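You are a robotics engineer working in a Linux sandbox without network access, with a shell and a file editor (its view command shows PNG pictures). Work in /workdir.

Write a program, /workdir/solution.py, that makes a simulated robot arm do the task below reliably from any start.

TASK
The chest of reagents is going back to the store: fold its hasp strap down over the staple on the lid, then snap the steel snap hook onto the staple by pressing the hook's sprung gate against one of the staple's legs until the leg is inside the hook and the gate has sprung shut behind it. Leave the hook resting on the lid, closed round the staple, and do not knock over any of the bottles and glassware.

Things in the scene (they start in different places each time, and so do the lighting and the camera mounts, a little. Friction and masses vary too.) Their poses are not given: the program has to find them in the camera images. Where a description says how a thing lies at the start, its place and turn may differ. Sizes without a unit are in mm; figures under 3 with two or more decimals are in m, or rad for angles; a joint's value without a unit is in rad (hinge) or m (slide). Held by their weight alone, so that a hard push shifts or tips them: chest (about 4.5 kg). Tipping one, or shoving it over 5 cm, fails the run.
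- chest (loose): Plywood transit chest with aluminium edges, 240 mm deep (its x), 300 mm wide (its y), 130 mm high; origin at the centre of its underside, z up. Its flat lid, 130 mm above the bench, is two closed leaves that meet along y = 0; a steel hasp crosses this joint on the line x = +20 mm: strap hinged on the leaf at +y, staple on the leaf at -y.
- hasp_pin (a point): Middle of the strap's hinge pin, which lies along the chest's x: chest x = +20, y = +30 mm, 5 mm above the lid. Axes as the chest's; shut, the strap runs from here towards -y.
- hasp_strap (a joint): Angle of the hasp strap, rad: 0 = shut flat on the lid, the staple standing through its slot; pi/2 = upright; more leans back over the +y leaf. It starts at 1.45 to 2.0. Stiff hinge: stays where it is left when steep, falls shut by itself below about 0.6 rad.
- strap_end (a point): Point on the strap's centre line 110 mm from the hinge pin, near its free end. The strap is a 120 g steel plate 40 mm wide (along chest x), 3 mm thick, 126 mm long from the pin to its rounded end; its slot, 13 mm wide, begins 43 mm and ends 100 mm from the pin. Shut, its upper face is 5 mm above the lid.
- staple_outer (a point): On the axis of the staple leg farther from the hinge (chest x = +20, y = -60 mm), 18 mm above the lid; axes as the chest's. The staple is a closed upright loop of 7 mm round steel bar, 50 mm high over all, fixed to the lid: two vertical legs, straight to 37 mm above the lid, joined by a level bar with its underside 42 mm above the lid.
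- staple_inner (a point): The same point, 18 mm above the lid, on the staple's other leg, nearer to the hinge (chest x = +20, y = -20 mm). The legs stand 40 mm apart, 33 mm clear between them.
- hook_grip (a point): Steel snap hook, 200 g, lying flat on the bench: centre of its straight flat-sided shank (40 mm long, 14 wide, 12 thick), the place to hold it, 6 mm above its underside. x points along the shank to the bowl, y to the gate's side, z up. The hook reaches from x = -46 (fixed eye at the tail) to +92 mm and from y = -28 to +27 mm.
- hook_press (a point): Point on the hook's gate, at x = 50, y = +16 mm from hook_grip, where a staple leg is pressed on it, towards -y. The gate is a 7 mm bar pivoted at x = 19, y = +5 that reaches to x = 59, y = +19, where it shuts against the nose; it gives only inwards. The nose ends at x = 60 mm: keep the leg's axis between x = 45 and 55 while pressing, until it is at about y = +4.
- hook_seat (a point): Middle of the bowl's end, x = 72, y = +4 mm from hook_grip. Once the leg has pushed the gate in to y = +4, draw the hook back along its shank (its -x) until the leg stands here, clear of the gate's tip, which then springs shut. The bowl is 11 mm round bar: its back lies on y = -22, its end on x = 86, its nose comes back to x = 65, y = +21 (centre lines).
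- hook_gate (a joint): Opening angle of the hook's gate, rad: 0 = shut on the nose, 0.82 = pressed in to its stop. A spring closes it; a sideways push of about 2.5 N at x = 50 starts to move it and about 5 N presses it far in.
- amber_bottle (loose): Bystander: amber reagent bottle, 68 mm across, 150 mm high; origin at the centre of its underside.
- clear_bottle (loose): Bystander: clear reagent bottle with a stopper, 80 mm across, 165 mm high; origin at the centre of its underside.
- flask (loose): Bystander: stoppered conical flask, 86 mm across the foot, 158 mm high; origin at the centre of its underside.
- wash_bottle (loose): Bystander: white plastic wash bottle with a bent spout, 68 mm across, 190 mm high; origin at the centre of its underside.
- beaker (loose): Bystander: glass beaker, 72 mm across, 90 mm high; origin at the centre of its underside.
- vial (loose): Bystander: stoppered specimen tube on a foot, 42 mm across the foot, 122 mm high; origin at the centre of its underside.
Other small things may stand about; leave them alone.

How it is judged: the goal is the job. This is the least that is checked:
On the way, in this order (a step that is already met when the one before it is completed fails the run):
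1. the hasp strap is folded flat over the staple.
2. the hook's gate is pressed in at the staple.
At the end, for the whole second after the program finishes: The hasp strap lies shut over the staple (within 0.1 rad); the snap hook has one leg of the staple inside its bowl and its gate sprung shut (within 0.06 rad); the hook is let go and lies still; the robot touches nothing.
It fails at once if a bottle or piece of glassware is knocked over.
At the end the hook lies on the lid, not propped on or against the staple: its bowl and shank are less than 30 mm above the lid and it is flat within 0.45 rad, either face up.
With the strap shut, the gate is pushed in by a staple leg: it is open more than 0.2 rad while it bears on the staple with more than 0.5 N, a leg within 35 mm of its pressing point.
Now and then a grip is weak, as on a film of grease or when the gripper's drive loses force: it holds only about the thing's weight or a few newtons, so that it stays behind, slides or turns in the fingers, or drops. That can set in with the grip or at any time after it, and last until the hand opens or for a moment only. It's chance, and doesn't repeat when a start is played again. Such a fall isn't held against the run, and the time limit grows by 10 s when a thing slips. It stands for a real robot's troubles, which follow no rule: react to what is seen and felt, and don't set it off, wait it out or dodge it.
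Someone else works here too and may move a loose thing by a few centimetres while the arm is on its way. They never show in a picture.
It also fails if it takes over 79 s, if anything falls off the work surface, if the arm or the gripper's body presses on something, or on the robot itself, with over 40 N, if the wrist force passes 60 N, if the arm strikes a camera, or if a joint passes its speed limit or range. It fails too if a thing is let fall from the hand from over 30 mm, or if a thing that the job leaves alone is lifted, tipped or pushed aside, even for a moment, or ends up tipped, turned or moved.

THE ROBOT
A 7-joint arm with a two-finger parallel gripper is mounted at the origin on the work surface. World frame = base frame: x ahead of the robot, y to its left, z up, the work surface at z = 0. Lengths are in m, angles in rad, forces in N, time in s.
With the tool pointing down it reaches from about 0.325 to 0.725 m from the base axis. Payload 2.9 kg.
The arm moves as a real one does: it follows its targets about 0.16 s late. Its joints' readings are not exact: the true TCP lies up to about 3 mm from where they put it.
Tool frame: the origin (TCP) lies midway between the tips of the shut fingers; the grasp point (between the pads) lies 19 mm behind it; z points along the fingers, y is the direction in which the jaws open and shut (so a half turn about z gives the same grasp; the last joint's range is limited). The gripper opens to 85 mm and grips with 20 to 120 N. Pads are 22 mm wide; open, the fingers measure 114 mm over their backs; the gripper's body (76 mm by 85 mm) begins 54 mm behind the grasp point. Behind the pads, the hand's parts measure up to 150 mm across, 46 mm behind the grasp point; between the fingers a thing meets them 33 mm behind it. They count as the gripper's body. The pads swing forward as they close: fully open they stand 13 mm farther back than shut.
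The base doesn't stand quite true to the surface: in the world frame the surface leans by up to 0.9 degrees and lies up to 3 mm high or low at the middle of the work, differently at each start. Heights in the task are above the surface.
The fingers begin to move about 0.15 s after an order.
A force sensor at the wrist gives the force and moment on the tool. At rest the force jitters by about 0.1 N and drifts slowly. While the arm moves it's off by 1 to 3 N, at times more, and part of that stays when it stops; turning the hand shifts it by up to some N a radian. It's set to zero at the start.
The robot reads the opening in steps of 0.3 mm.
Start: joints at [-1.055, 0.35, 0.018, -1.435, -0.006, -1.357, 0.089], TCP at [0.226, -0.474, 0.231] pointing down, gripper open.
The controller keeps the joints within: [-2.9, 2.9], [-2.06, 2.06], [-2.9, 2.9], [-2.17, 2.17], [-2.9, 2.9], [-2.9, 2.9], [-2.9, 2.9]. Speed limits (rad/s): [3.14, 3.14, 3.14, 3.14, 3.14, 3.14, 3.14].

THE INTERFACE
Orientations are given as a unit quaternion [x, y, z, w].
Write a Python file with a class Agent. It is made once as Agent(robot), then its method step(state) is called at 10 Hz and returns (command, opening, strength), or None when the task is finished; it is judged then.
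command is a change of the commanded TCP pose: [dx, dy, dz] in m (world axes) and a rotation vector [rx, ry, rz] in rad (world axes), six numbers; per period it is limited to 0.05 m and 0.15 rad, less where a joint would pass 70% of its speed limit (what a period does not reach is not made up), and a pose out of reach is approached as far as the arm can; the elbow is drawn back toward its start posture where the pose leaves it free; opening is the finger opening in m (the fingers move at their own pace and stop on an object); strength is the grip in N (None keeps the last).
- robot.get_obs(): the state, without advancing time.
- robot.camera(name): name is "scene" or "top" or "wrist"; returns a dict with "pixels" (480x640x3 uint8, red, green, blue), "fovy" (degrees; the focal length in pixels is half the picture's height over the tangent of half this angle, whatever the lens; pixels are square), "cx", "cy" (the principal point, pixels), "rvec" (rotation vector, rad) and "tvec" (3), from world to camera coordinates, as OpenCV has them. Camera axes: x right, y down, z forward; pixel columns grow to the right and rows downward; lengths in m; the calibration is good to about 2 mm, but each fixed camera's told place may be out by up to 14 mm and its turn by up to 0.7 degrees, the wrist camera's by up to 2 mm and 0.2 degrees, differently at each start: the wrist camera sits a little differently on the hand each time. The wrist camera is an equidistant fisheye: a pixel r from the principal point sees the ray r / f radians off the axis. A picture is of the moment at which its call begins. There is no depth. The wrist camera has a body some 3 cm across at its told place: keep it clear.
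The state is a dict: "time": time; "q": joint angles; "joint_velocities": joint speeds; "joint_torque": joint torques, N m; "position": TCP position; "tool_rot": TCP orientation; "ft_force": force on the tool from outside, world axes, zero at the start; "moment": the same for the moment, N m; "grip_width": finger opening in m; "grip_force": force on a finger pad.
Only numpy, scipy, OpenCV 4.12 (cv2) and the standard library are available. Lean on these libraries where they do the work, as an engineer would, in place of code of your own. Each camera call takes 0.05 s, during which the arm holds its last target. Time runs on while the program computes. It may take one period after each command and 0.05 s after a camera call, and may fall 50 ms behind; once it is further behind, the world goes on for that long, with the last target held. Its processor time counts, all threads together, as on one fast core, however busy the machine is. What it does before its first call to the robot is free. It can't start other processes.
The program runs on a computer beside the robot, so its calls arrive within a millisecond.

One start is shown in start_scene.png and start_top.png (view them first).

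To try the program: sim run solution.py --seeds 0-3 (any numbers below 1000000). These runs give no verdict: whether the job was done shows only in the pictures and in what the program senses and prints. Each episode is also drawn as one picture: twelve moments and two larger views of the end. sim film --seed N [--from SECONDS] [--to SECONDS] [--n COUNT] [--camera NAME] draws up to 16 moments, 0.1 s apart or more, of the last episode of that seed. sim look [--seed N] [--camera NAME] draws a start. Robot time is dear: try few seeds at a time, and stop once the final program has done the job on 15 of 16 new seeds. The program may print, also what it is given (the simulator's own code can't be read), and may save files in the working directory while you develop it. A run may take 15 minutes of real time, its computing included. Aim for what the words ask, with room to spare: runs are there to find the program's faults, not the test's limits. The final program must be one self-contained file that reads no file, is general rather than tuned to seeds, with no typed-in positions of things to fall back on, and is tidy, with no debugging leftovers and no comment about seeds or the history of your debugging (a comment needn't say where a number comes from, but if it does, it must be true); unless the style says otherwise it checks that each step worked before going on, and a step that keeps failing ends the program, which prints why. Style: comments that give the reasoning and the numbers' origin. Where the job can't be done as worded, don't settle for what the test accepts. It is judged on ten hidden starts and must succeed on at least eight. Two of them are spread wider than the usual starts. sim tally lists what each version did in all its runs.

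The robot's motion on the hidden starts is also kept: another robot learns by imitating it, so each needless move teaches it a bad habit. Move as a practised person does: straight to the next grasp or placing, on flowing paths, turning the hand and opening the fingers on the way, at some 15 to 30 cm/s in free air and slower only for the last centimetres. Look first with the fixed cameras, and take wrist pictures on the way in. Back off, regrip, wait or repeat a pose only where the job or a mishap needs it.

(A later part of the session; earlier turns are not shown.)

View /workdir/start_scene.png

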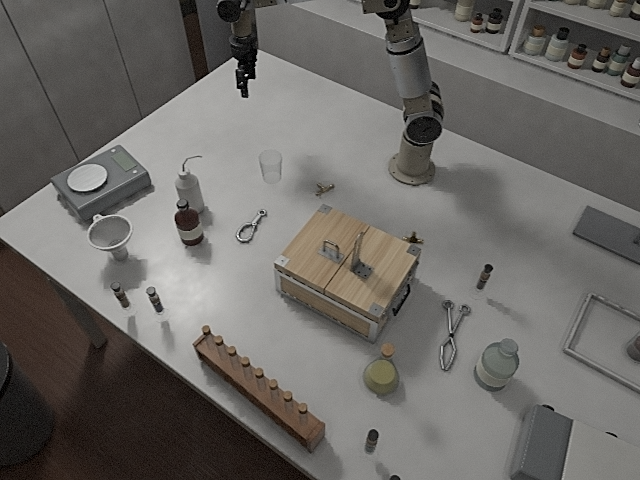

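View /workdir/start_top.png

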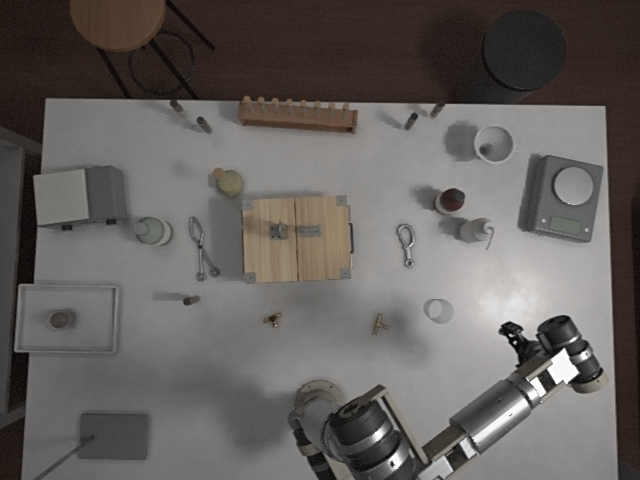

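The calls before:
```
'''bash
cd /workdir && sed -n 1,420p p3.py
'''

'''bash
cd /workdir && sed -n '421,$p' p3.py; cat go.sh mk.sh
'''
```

```text
# ---------------------------------------------------------------- the job

TRAVEL_HEIGHT = 0.225  # of the fingertips; the tallest bottle is 0.19 m
CARRY_HEIGHT = 0.205  # of the hook: no higher than need be, in case it falls
WORK_HEIGHT = 20 * MM  # of the hook above the lid: clear of the strap and the staple's bar
LIGHT_GRIP = 20  # the gripper's least
FIRM_GRIP = 60  # ample against the gate's 5 N at 50 mm from pads 22 mm wide
SHANK = 14 * MM
# The part of the bench that the fixed cameras search: all that the arm reaches ahead.
WORK_CENTRE, WORK_HALF = (0.52, 0.0), (0.27, 0.62)

# How far a guess of the hook's pose may be off, and the supports of fit_hook() to trust.
BENCH_SLACK = [4 * MM, 4 * MM, 5 * MM, 0.003, 0.003, 0.05]
LID_SLACK = [4 * MM, 4 * MM, 0.7 * MM, 0.03, 0.05, 0.05]
PROPPED_SLACK = [5 * MM, 5 * MM, 6 * MM, 0.15, 0.12, 0.05]
HELD_SLACK = [3.5 * MM, 2 * MM, 1.5 * MM, 0.005, 0.08, 0.03]
LIKELY, SURE = 1.7, 2.3
# Guesses for a hook that has fallen with its bowl, or its tail, on the staple.
PROPPED = [pose([0, 0, 18 * MM], pitch=-0.4), pose([0, 0, 30 * MM], pitch=0.35)]


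class Agent:
    def __init__(self, robot):
        self.robot = robot
        self.state = robot.get_obs()
        # Commands are changes of the commanded pose. That begins at the stated start
        # pose, from which friction holds the resting arm a few mm away.
        hand = hand_pose(self.state)
        at_start = norm(hand[:3, 3] - START_TCP) < 15 * MM
        self.command = pose(START_TCP, angles(hand)[0]) if at_start else hand
        self.home, self.path = self.command.copy(), Path(self.command)
        self.opening, self.strength = self.state["grip_width"], LIGHT_GRIP
        self.watch, self.watch_period, self.watched = None, 0.0, -1.0
        self.force_limit, self.force_zero = 25, np.zeros(3)

        # What is known of the scene, and when it was last seen.
        self.lid = self.hook = self.vessels = self.leg_aimed_at = None
        self.side = 1  # -1 if a fall has turned the hook over
        self.lid_seen = self.hook_seen = -np.inf
        self.strap_votes = np.zeros_like(STRAP_ANGLES)
        self.strap_shut = self.gate_shut = self.gate_pressed = False
        # The chosen grasp, the room it leaves, and where and when the hand closed.
        self.grasp = self.room = self.picked_at = self.picked_time = None
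        # The hook's pose in the hand: as it was taken, and now (None if not held).
        self.taken = self.held = None
        self.mishap, self.places_tried = None, []
        self.job = self.run()

    def step(self, state):
        """Sense, run the job for one period of ticks and command the path's new target."""
        self.state = state
        try:
            ticks = 10
            try:
                self.feel()
                if self.watch and self.now - self.watched >= self.watch_period:
                    self.watched = self.now
                    ticks = 15  # a picture makes the period 0.05 s longer
                    self.watch(Picture(self.robot, "wrist"))
            except Mishap as mishap:
                self.job.throw(mishap)
            for _ in range(ticks):
                next(self.job)
        except GiveUp as reason:
            print(f"Giving up: {reason}.")
            return None
        except StopIteration:
            return None
        target = self.path.target()
        shift = target[:3, 3] - self.command[:3, 3]
        turn = Rotation.from_matrix(target[:3, :3] @ self.command[:3, :3].T).as_rotvec()
        share = 1 / max(1, norm(shift) / 0.049, norm(turn) / 0.149)
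        self.command[:3, 3] += share * shift
        self.command[:3, :3] = Rotation.from_rotvec(share * turn).as_matrix() @ self.command[:3, :3]
        return share * np.r_[shift, turn], self.opening, self.strength

    @property
    def now(self):
        return self.state["time"]

    @property
    def hand(self):
        return hand_pose(self.state)

    @property
    def force(self):
        return self.state["ft_force"] - self.force_zero

    def feel(self):
        if self.force_limit is None:  # already dealing with a mishap
            return
        if norm(self.force) > self.force_limit:
            raise Blocked(f"the hand met something with {norm(self.force):.0f} N")
        if self.held is not None:
            self.feel_grip()

    def feel_grip(self):
        if self.state["grip_width"] < SHANK / 2:
            raise Slipped("the hook has slipped out of the fingers")
        if self.state["grip_force"] < FIRM_GRIP / 2 and self.now > self.picked_time + 0.3:
            raise Slipped("the grip has lost its force")

    # ---- building blocks; the generators yield once a tick

    def go(self, goal, speed):
        """Lead the hand to goal(), which follows the latest estimates."""
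        while not self.path.advance(goal(), speed):
            yield
        yield

    def wait(self, seconds, until=lambda: False):
        end = self.now + seconds
        while self.now < end and not until():
            self.path.rest()
            yield

    def arrive(self, tolerance):
        goal = self.path.lead()[:3, 3]
        yield from self.wait(1.0, lambda: norm(self.state["position"] - goal) < tolerance)

    def rise_to(self, height, speed=BRISK):
        lead = self.path.lead()
        if lead[2, 3] < height:
            yield from self.go(lambda: at_height(lead, height), speed)

    def confirm(self, check, complaint):
        """Go straight on if check() holds; else give the pictures a second to show it."""
        yield from self.wait(1.0, check)
        if not check():
            raise Mishap(complaint)

    def stop(self, softly=False):
        """Stay where the hand is, or softly run out to the command, which is ahead of it."""
        self.path = Path(self.command if softly else self.hand)
        self.watch, self.force_limit = None, None

    def look_with(self, watch, period=0.2):
        self.watch, self.watch_period = watch, period

    def guard(self, limit):
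        """Stop at this much force from now on; the sensor's offset changes with the pose."""
        self.force_limit = limit
        if norm(self.force) < 5:  # more than that is contact, not offset
            self.force_zero = np.array(self.state["ft_force"])

    # ---- where things are

    def over_lid(self, T):
        return (np.abs(apply(inv(self.lid), T[:3, 3])[:2]) < LID_HALF).all()

    def above_lid(self, T):
        return apply(inv(self.lid), T[:3, 3])[2]

    def leg_in_hook(self):
        """The staple leg's x and y in the hook's frame, in mm, y towards the gate."""
        return apply(inv(self.hook) @ self.lid, LEG[self.side])[:2] * [1, self.side] / MM

    def threaded(self):
        """Is the leg within the ring of bowl and gate, having come in by the gate?"""
        ring = np.float32(np.vstack([BOWL, GATE[::-1]]) / MM)
        return (self.gate_pressed and self.above_lid(self.hook) < STAPLE_TOP
                and cv2.pointPolygonTest(ring, tuple(self.leg_in_hook()), False) > 0)

    def finished(self):
        """Has the hook just been seen lying flat on the lid, shut round the leg?"""
        return (self.held is None and self.now - self.hook_seen < 0.6 and self.threaded()
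                and self.gate_shut and self.above_lid(self.hook) < 20 * MM
                and self.hook[2, 2] > np.cos(0.3))

    def behind_strap(self, angle, gap=0.0, aside=0.0):
        """Hand pose with the shut fingertips on the back of the strap standing at angle.

        On a steep strap they bear 104 mm from the pin: in trials they rode over its end
        from 112 mm on. Lower down they move out, to stay above the staple. Each
        fingertip is about 8 mm thick.
        """
        r = np.interp(angle, [0.5, 1.1], [115, 104]) * MM
        return self.lid @ pose(PIN + [aside, 8 * MM + gap - r * np.cos(angle), r * np.sin(angle)])

    def at_leg(self, x, y, height=WORK_HEIGHT):
        """Pose of the hook level over the lid with the leg at (x, y) mm in its frame."""
        leg = LEG[self.side]
        return self.lid @ pose([leg[0] - x * MM, leg[1] - self.side * y * MM, height])

    # ---- what the wrist pictures are used for

    def see_lid(self, picture):
        """Follow the lid; if it is not where it was, someone may have moved the chest."""
        if norm((picture.eye - self.lid[:3, 3])[:2]) > 0.24 or picture.eye[2] < 0.24:
            return False  # from farther off or lower down its sides are taken for its lid
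        outline = SHUT_LID_OUTLINE if self.strap_shut else LID_OUTLINE
        fit = fit_lid(picture, outline, self.lid)
        if fit.support < 0.8:
            yaws = angles(self.lid)[0] + np.linspace(-0.3, 0.3, 11)
            other = fit_lid(picture, outline, match_lid(picture, self.lid[:3, 3], 0.08, yaws))
            if other.support > fit.support + 0.1:
                fit = other
        if fit.support < 0.65 or fit.seen < 80:
            return False
        self.lid, self.lid_seen = fit.pose, self.now
        return True

    def see_open_strap(self, picture):
        # From one viewpoint two angles can look alike; summed along the way they do not.
        if self.see_lid(picture) and norm((picture.eye - self.lid[:3, 3])[:2]) < 0.16:
            self.strap_votes += np.maximum(strap_evidence(picture, self.lid), 0) ** 2

    def see_strap_fall(self, picture):
        self.see_lid(picture)
        evidence = strap_evidence(picture, self.lid)
        if STRAP_ANGLES[evidence.argmax()] < 0.1 and evidence.max() > 0.3:
            self.strap_shut = True

    def fit_lying_hook(self, picture, guess, side):
        """Fit the hook lying flat; on the lid, where the hasp may prop it up, tilted too."""
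        outline = sided(HOOK_OUTLINE, side)
        if self.above_lid(guess) < -20 * MM:
            return fit_hook(picture, outline, level(guess), BENCH_SLACK)
        flat = pose([0, 0, HOOK_REST + MM - self.above_lid(guess)]) @ level(guess)
        fit = fit_hook(picture, outline, flat, LID_SLACK)
        if fit.support < SURE:
            for T in (guess, *(flat @ tilt for tilt in PROPPED)):
                other = fit_hook(picture, outline, T, PROPPED_SLACK)
                if other.support > max(fit.support + 0.3, SURE):
                    fit = other
        return fit

    def see_lying_hook(self, picture):
        """Follow the hook, searching round about if it is not where it was."""
        fit = self.fit_lying_hook(picture, self.hook, self.side)
        if fit.support < SURE:
            yaws = HOOK_YAWS[np.abs(wrap(HOOK_YAWS - angles(self.hook)[0])) < 0.8]
            centre = apply(self.hook, [*HOOK_MIDDLE, 0])
            guess = match_hook(picture, centre, 0.09, yaws, [self.side])[0][1]
            fit = max(fit, self.fit_lying_hook(picture, guess, self.side), key=lambda f: f.support)
        if fit.support < LIKELY or fit.seen < 50:
            return False
        height = fit.pose[2, 3]
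        if self.now - self.hook_seen < 1.0:  # it comes from apparent size and is the least sure
            height = (height + self.hook[2, 3]) / 2
        self.hook, self.hook_seen = at_height(fit.pose, height), self.now
        if self.over_lid(self.hook):
            self.gate_shut = gate_is_shut(picture, self.hook, self.side)
        return True

    def see_way_to_hook(self, picture):
        """Keep the hook's pose, its neighbours and the choice of grasp up to date."""
        self.see_lid(picture)
        if norm((picture.eye - self.hook[:3, 3])[:2]) > 0.22:
            return
        before, known = self.hook, self.now - self.hook_seen < 1.0
        if not self.see_lying_hook(picture):
            return
        height = picture.hand[2, 3] - self.hook[2, 3]
        if height > 0.12:
            if not self.over_lid(self.hook):
                if not self.vessels.views or apart(self.vessels.centre, self.hook) > 25 * MM:
                    self.vessels = VesselMap(self.hook, self.vessels.found)
                self.vessels.add(picture, self.hook)
            self.plan_grasp()
        elif known and apart(before, self.hook) > 8 * MM:
            raise Mishap("the hook was moved just as the hand came down")

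    def measure_grip(self, picture):
        """Fit the hook in the fingers; if it is not as taken, try it swung bowl down."""
        outline = sided(BODY_OUTLINE, self.side)
        fit = fit_hook(picture, outline, picture.hand @ self.taken, HELD_SLACK)
        if fit.support < SURE:
            for droop in np.arange(0.3, 1.6, 0.3):
                guess = picture.hand @ pose(pitch=droop) @ self.taken
                other = fit_hook(picture, outline, guess, HELD_SLACK)
                if other.seen > 30 and other.support > max(fit.support + 0.3, LIKELY):
                    fit = other
        if fit.support < LIKELY - 0.2:
            return False
        self.hook, self.held = fit.pose, inv(picture.hand) @ fit.pose
        return True

    def see_held_hook(self, picture):
        self.see_lid(picture)
        if not self.measure_grip(picture):
            raise Slipped("the hook is out of its place in the fingers")
        # The fit itself scatters by up to about 0.08 rad and 2 mm.
        change = inv(self.taken) @ self.held
        if np.abs(angles(change)).max() > 0.2 or norm(change[:3, 3]) > 9 * MM:
            raise Slipped("the hook has shifted in the fingers")

    def see_gate_on_leg(self, picture):
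        self.see_held_hook(picture)
        self.gate_shut = gate_is_shut(picture, self.hook, self.side)
        if self.leg_in_hook()[1] < 15:  # it meets the shut gate at y = 23
            self.gate_pressed = True
        # The chest slides at little more than the gate's force: never go on pushing it.
        if apart(self.at_leg(0, 0), self.leg_aimed_at) > 5 * MM:
            raise Mishap("the chest moved as the hook came up to the staple")

    def see_result(self, picture):
        self.see_lid(picture)
        self.see_lying_hook(picture)

    # ---- the steps

    def run(self):
        top = Picture(self.robot, "top")
        # The chest stands with its x away from the robot, give or take a quarter turn.
        self.lid = match_lid(top, [*WORK_CENTRE, LID_HEIGHT], WORK_HALF, np.arange(-1.55, 1.6, 0.1))
        _, self.hook, self.side = self.hook_candidates(top, WORK_CENTRE, WORK_HALF, False, [1])[0]
        self.vessels = VesselMap(self.hook)
        yield from self.persist("folding the strap", self.fold_strap, self.clear_strap, 4)
        yield from self.persist("fitting the hook", self.fit_hook_on_staple, self.regain_hook, 9)
        print("Done: the strap is shut and the hook lies closed round the staple.")

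    def persist(self, name, step, recover, tries):
        for attempt in range(tries):
            try:
                if attempt:
                    yield from self.ease_off()
                    yield from recover()
                yield from step()
                return
            except Mishap as mishap:
                print(f"{self.now:.1f} s, {name}: {mishap}.")
                self.mishap = mishap
                self.stop(softly=isinstance(mishap, Slipped))  # do not shake a loose hook out
        raise GiveUp(f"{name} failed {tries} times")

    def fold_strap(self):
        """Pass the strap on the robot's side, turn in behind it and push it over."""
        first_try = self.mishap is None

        def angle():
            # Until it has been seen, allow for the farthest that it may lean back.
            votes = self.strap_votes * (STRAP_ANGLES > (1.3 if first_try else -1))
            return STRAP_ANGLES[votes.argmax()] if votes.max() > 0.15 else 2.0

        self.opening = 0.0
        self.strap_votes[:] = 0
        self.look_with(self.see_open_strap)
        self.guard(25)
        yield from self.go(lambda: self.behind_strap(np.pi / 2, -20 * MM, -60 * MM), FAST)
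        if not first_try:
            yield from self.wait(0.8)
            if angle() < 0.1:
                self.strap_shut = True
                return
        yield from self.go(lambda: self.behind_strap(max(angle(), 0.7), 30 * MM, -48 * MM), BRISK)
        yield from self.confirm(lambda: self.now - self.lid_seen < 0.6, "the lid is not in view")
        yield from self.go(lambda: self.behind_strap(max(angle(), 0.7), 30 * MM), BRISK)
        self.look_with(self.see_lid)
        for a in np.linspace(max(angle(), 0.7), 0.7, 7):
            yield from self.go(lambda: self.behind_strap(a), 0.14)

        # It falls by itself below 0.6 rad; at 0.5 the tips are still 10 mm above the staple.
        self.look_with(self.see_strap_fall, 0)
        yield from self.go(lambda: self.behind_strap(0.5), 0.1)
        if not first_try:  # a stiffer hinge: follow it farther down, beside the staple
            for a in (0.5, 0.2):
                yield from self.go(lambda: self.behind_strap(a, aside=-21 * MM), GENTLE)
        yield from self.wait(0.25)  # or the rounding of the path would cut the push short
        yield from self.rise_to(TRAVEL_HEIGHT - 5 * MM, GENTLE)
        yield from self.confirm(lambda: self.strap_shut, "the strap did not fall shut")

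    def fit_hook_on_staple(self):
        if self.finished():
            yield from self.withdraw()
            return
        if self.held is None:
            yield from self.pick_hook()
        if not self.threaded():
            yield from self.bring_hook()
        yield from self.snap_hook()
        yield from self.let_go()
        yield from self.withdraw()

    def plan_grasp(self):
        self.grasp, self.room = choose_grasp(self.hook, self.side, self.lid, self.vessels.found)
        self.opening = self.grasp.opening

    def pick_hook(self):
        def grasp(above=0.0):
            yaw, pitch, _ = angles(self.hook)
            return pose(self.hook[:3, 3] + [0, 0, above], yaw, pitch) @ self.grasp.pose

        self.plan_grasp()
        self.look_with(self.see_way_to_hook)
        self.guard(20)
        distance = apart(self.hand, grasp())
        if distance > 30 * MM or self.hand[2, 3] > TRAVEL_HEIGHT - 40 * MM:
            # Over the glassware, then straight down between it.
            yield from self.rise_to(TRAVEL_HEIGHT - 5 * MM)
            yield from self.go(lambda: at_height(grasp(), TRAVEL_HEIGHT), FAST)
            yield from self.confirm(lambda: self.now - self.hook_seen < 1.0,
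                                    "the hook is not where it was thought to be")
            yield from self.go(lambda: grasp(min(0.1, TRAVEL_HEIGHT - self.hook[2, 3])), BRISK)
        elif distance > 4 * MM or abs(angles(inv(self.hand) @ grasp())[0]) > 0.15:
            yield from self.rise_to(self.hook[2, 3] + 20 * MM)
        if self.room < 2 * MM:
            yield from self.drag_hook_clear()
            raise Mishap("the hook lay too close to something and had to be pulled clear")
        if self.path.lead()[2, 3] > self.hook[2, 3] + 15 * MM:
            yield from self.go(lambda: grasp(25 * MM), BRISK)
        self.guard(12)
        yield from self.go(grasp, GENTLE)
        yield from self.arrive(6 * MM)  # the rest is covered before the fingers touch

        self.look_with(None)
        self.guard(40)
        # At their own pace the fingers would flick the hook into line, and stopping it
        # kicks the last joint past its speed limit. So close in ever smaller steps.
        self.strength = LIGHT_GRIP
        while self.opening > SHANK - 2 * MM:
            self.opening -= np.interp(self.opening, [17 * MM, 30 * MM], [0.015, 0.06]) * TICK
            self.path.rest()
            yield
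        self.opening = 0.0
        yield from self.wait(1.2, lambda: self.state["grip_width"] < SHANK + 2 * MM
                             and self.state["grip_force"] > LIGHT_GRIP / 2)
        self.strength = FIRM_GRIP
        if not SHANK / 2 < self.state["grip_width"] < SHANK + 2 * MM:
            raise Mishap("the fingers did not close on the shank")
```

```text
        # Closing has centred the shank between the pads and turned it into line.
        self.picked_at, self.picked_time = self.hand, self.now
        middle = self.hand @ pose([3 * MM, 0, 0])
        self.hook = pose([*middle[:2, 3], self.hook[2, 3]], angles(self.hand)[0], angles(self.hook)[1])
        self.held = self.taken = inv(self.hand) @ self.hook

    def move_hook(self, x, y, speed, height=WORK_HEIGHT):
        yield from self.go(lambda: self.at_leg(x, y, height) @ inv(self.held), speed)

    def bring_hook(self):
        """Bring the gate opposite the leg, with 15 mm between the leg and the nose."""
        self.gate_pressed = False
        self.look_with(self.see_held_hook)
        self.guard(25)
        x, y = self.leg_in_hook()
        turn = angles(inv(self.lid) @ self.hook)[0]
        if self.above_lid(self.hook) > 0 and 0 < x < 110 and 12 < y < 80 and abs(turn) < 0.3:
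            # Already beside the staple: get the nose clear of the leg before lining up.
            yield from self.move_hook(x, max(y, 38), GENTLE)
            yield from self.move_hook(49, 38, GENTLE)
        else:
            yield from self.rise_to(CARRY_HEIGHT, 0.22)
            yield from self.move_hook(49, 45, FAST, CARRY_HEIGHT - LID_HEIGHT)
            yield from self.confirm(lambda: self.now - self.lid_seen < 0.6, "the lid is not in view")
            self.guard(15)
            yield from self.move_hook(49, 45, 0.11)

    def snap_hook(self):
        """Press the gate in on the leg, draw the leg into the bowl and lower the hook."""
        self.leg_aimed_at = self.at_leg(0, 0)
        self.look_with(self.see_gate_on_leg, 0)
        self.guard(15)  # the gate needs about 5 N
        if not self.threaded():
            yield from self.move_hook(49, 25, 0.05)
        if not self.threaded() or self.leg_in_hook()[0] < 55:
            # The rounding of the corner takes back the 1 mm by which this passes y = 4.
            yield from self.move_hook(50, 3, CREEP)
        # The arm springs towards the leg as the gate lets go, so ease off on the way.
        yield from self.move_hook(72.5, 7, CREEP)
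        # The bowl comes to rest on the strap: 5 mm, plus its bar's radius.
        yield from self.move_hook(72.5, 4, CREEP, 11 * MM)
        yield from self.arrive(3 * MM)
        yield from self.confirm(lambda: self.gate_shut and self.threaded(),
                                "the gate has not shut behind the leg")

    def let_go(self):
        self.look_with(None)
        self.held, self.opening = None, SHANK + 16 * MM
        yield from self.wait(1.0, lambda: self.state["grip_width"] > SHANK + 2 * MM)

    def withdraw(self):
        self.look_with(self.see_result)
        self.guard(25)
        yield from self.rise_to(self.lid[2, 3] + 60 * MM)
        yield from self.arrive(10 * MM)
        yield from self.confirm(self.finished, "the hook does not lie closed round the staple")

    # ---- after a mishap

    def ease_off(self):
        """Come to rest, giving way by 5 mm to whatever the hand has met."""
        if isinstance(self.mishap, Blocked):
            away = pose(5 * MM * self.force / norm(self.force)) @ self.hand
            yield from self.go(lambda: away, BRISK)
        yield from self.wait(0.3)

    def clear_strap(self):
        """Lift the fingers over the strap and come round to its side again."""
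        height = self.lid[2, 3] + STRAP_LENGTH + 25 * MM
        self.look_with(self.see_lid)
        yield from self.rise_to(height)
        yield from self.go(
            lambda: at_height(self.behind_strap(np.pi / 2, -20 * MM, -60 * MM), height), BRISK)

    def regain_hook(self):
        """Carry on with a sound grip; otherwise put the hook down and see where it lies."""
        if self.held is not None:
            try:
                self.see_held_hook(Picture(self.robot, "wrist"))
                self.feel_grip()
                return
            except Slipped:
                self.held = None
            yield from self.put_hook_down()
        if self.opening < SHANK:
            yield from self.let_go()
            yield from self.wait(0.3)  # for the hook to settle
        yield from self.find_hook()

    def put_hook_down(self):
        """Lay a slipping hook on the nearest place known to be free, unless it falls first."""
        hand = self.hand
        if self.over_lid(hand) and self.above_lid(hand) < 35 * MM:
            rest = pose([0, 0, 12 * MM - self.above_lid(self.hook)]) @ hand
        else:
            rest = min(pose([0, 0, 2 * MM]) @ self.picked_at,
                       self.at_leg(100, 20, 11 * MM) @ inv(self.taken), key=lambda T: apart(T, hand))
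        droop = np.clip(np.arctan2(-self.hook[2, 0], self.hook[2, 2]), 0, np.pi / 2)
        way = []
        if apart(rest, hand) > 30 * MM:
            height = max(hand[2, 3], LID_HEIGHT + STAPLE_TOP + 10 * MM + HOOK_REACH * np.sin(droop))
            way = [(at_height(hand, height), FAST), (at_height(rest, height), FAST)]
        else:
            droop = min(droop, np.arcsin(np.clip((hand - rest)[2, 3] / HOOK_REACH, 0, 1)))
        # A hanging hook lands on its bowl and is laid flat by drawing the hand back and down.
        for i, a in enumerate(np.linspace(droop, 0, 6)):
            shift = HOOK_REACH * np.array([0.6 * (1 - np.cos(a)), 0, np.sin(a)])
            T = pose(level(rest)[:3, :3] @ shift) @ rest
            if i == 0 and (way or hand[2, 3] > T[2, 3] + 20 * MM):
                way.append((pose([0, 0, 20 * MM]) @ T, BRISK))
            way.append((T, GENTLE))
        self.force_limit = 25
        try:
            for T, speed in way:
                for _ in self.go(lambda: T, speed):
                    if self.state["grip_width"] < SHANK / 2:
                        self.stop()
                        return
                    yield
            yield from self.arrive(4 * MM)
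        except Blocked:
            self.stop()
        self.hook = rest @ self.taken

    def drag_hook_clear(self):
        start, end, room = choose_drag(self.hook, self.lid, self.vessels.found)
        if room < 0:
            raise GiveUp("there is no room for the hand where the hook lies")
        self.opening, self.strength = 0.0, LIGHT_GRIP
        self.look_with(None)
        yield from self.rise_to(TRAVEL_HEIGHT)
        yield from self.go(lambda: at_height(start, TRAVEL_HEIGHT), BRISK)
        yield from self.go(lambda: pose([0, 0, 30 * MM]) @ start, BRISK)
        self.guard(15)
        yield from self.go(lambda: start, CREEP)
        yield from self.arrive(4 * MM)
        yield from self.go(lambda: end, GENTLE)
        yield from self.arrive(15 * MM)
        yield from self.rise_to(TRAVEL_HEIGHT)
        self.hook = end @ inv(start) @ self.hook
        yield from self.go(lambda: at_height(level(self.hook), TRAVEL_HEIGHT), BRISK)
        yield from self.arrive(10 * MM)

    def hook_candidates(self, picture, centre, half, on_lid, sides=(1, -1)):
        """Matches of the hook lying on the lid, or else on the bench, best first."""
        # The hasp's steel on the lid, and the whole chest on the bench, only mislead.
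        shape = HASP if on_lid else 1.08 * WOOD
        ignore = apply(self.lid, np.c_[shape, np.zeros(len(shape))])
        height = self.lid[2, 3] + HOOK_REST - (0 if on_lid else LID_HEIGHT)
        found = match_hook(picture.without(ignore), [*centre, height], half, HOOK_YAWS, sides)
        return [f for f in found if self.over_lid(f[1] @ pose([*HOOK_MIDDLE, 0])) == on_lid]

    def search_below(self):
        """Look for the hook, either face up, in all that the wrist camera sees."""
        picture = Picture(self.robot, "wrist")
        self.see_lid(picture)
        guesses = []
        if self.hook[2, 3] < 25 * MM or abs(self.above_lid(self.hook)) < 25 * MM:
            guesses.append((self.hook, self.side))
        for on_lid in (False, True):
            if not on_lid or picture.hand[2, 3] > LID_HEIGHT - 10 * MM:
                found = self.hook_candidates(picture, picture.eye[:2], 0.24, on_lid)
                guesses += [f[1:] for side in (1, -1) for f in [f for f in found if f[2] == side][:2]]
        fits = [(self.fit_lying_hook(picture, T, side), side) for T, side in guesses]
        fits = [(fit, side) for fit, side in fits if fit.support > SURE and fit.seen > 60]
        if fits:
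            fit, self.side = max(fits, key=lambda f: f[0].support)
            self.hook, self.hook_seen = fit.pose, self.now
            self.gate_shut = gate_is_shut(picture, self.hook, self.side)
        return bool(fits)

    def search_from_afar(self, least):
        """Take the fixed cameras' best match, if it is good enough and not yet tried."""
        found = []
        for name in ("top", "scene"):
            picture = Picture(self.robot, name)
            for on_lid in (False, True):
                found += self.hook_candidates(picture, WORK_CENTRE, WORK_HALF, on_lid)
        found = [f for f in found
                 if f[0] > least and all(apart(f[1], T) > 50 * MM for T in self.places_tried)]
        if found:
            _, self.hook, self.side = max(found, key=lambda f: f[0])
            self.hook_seen = -np.inf
            self.places_tried.append(self.hook)
        return bool(found)

    def find_hook(self):
        """Look from here, from higher up, with the fixed cameras, then with the arm aside."""
        if self.search_below():
            return
        if self.hand[2, 3] < TRAVEL_HEIGHT - 10 * MM:
            yield from self.rise_to(TRAVEL_HEIGHT)
            yield from self.arrive(5 * MM)
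            if self.search_below():
                return
        # In sample top pictures the hook scored 0.68 or more, other things 0.62 or less.
        if self.search_from_afar(0.65):
            return
        self.guard(20)
        yield from self.go(lambda: self.home, FAST)
        yield from self.arrive(10 * MM)
        if not self.search_from_afar(0.5):
            raise GiveUp("the hook cannot be found")
sim run ${2:-dev.py} --seeds $1 > out.txt; grep -v -e drawn -e printed: out.txt | sed 's/(forces smoothed.*limit)//'; grep drawn out.txt | tail -1; python3 chk.py $(grep -o 'log [0-9]*' out.txt | cut -d' ' -f2)
cat p1.py p2.py p3.py > solution.py; cat solution.py dbg.py > dev.py
```

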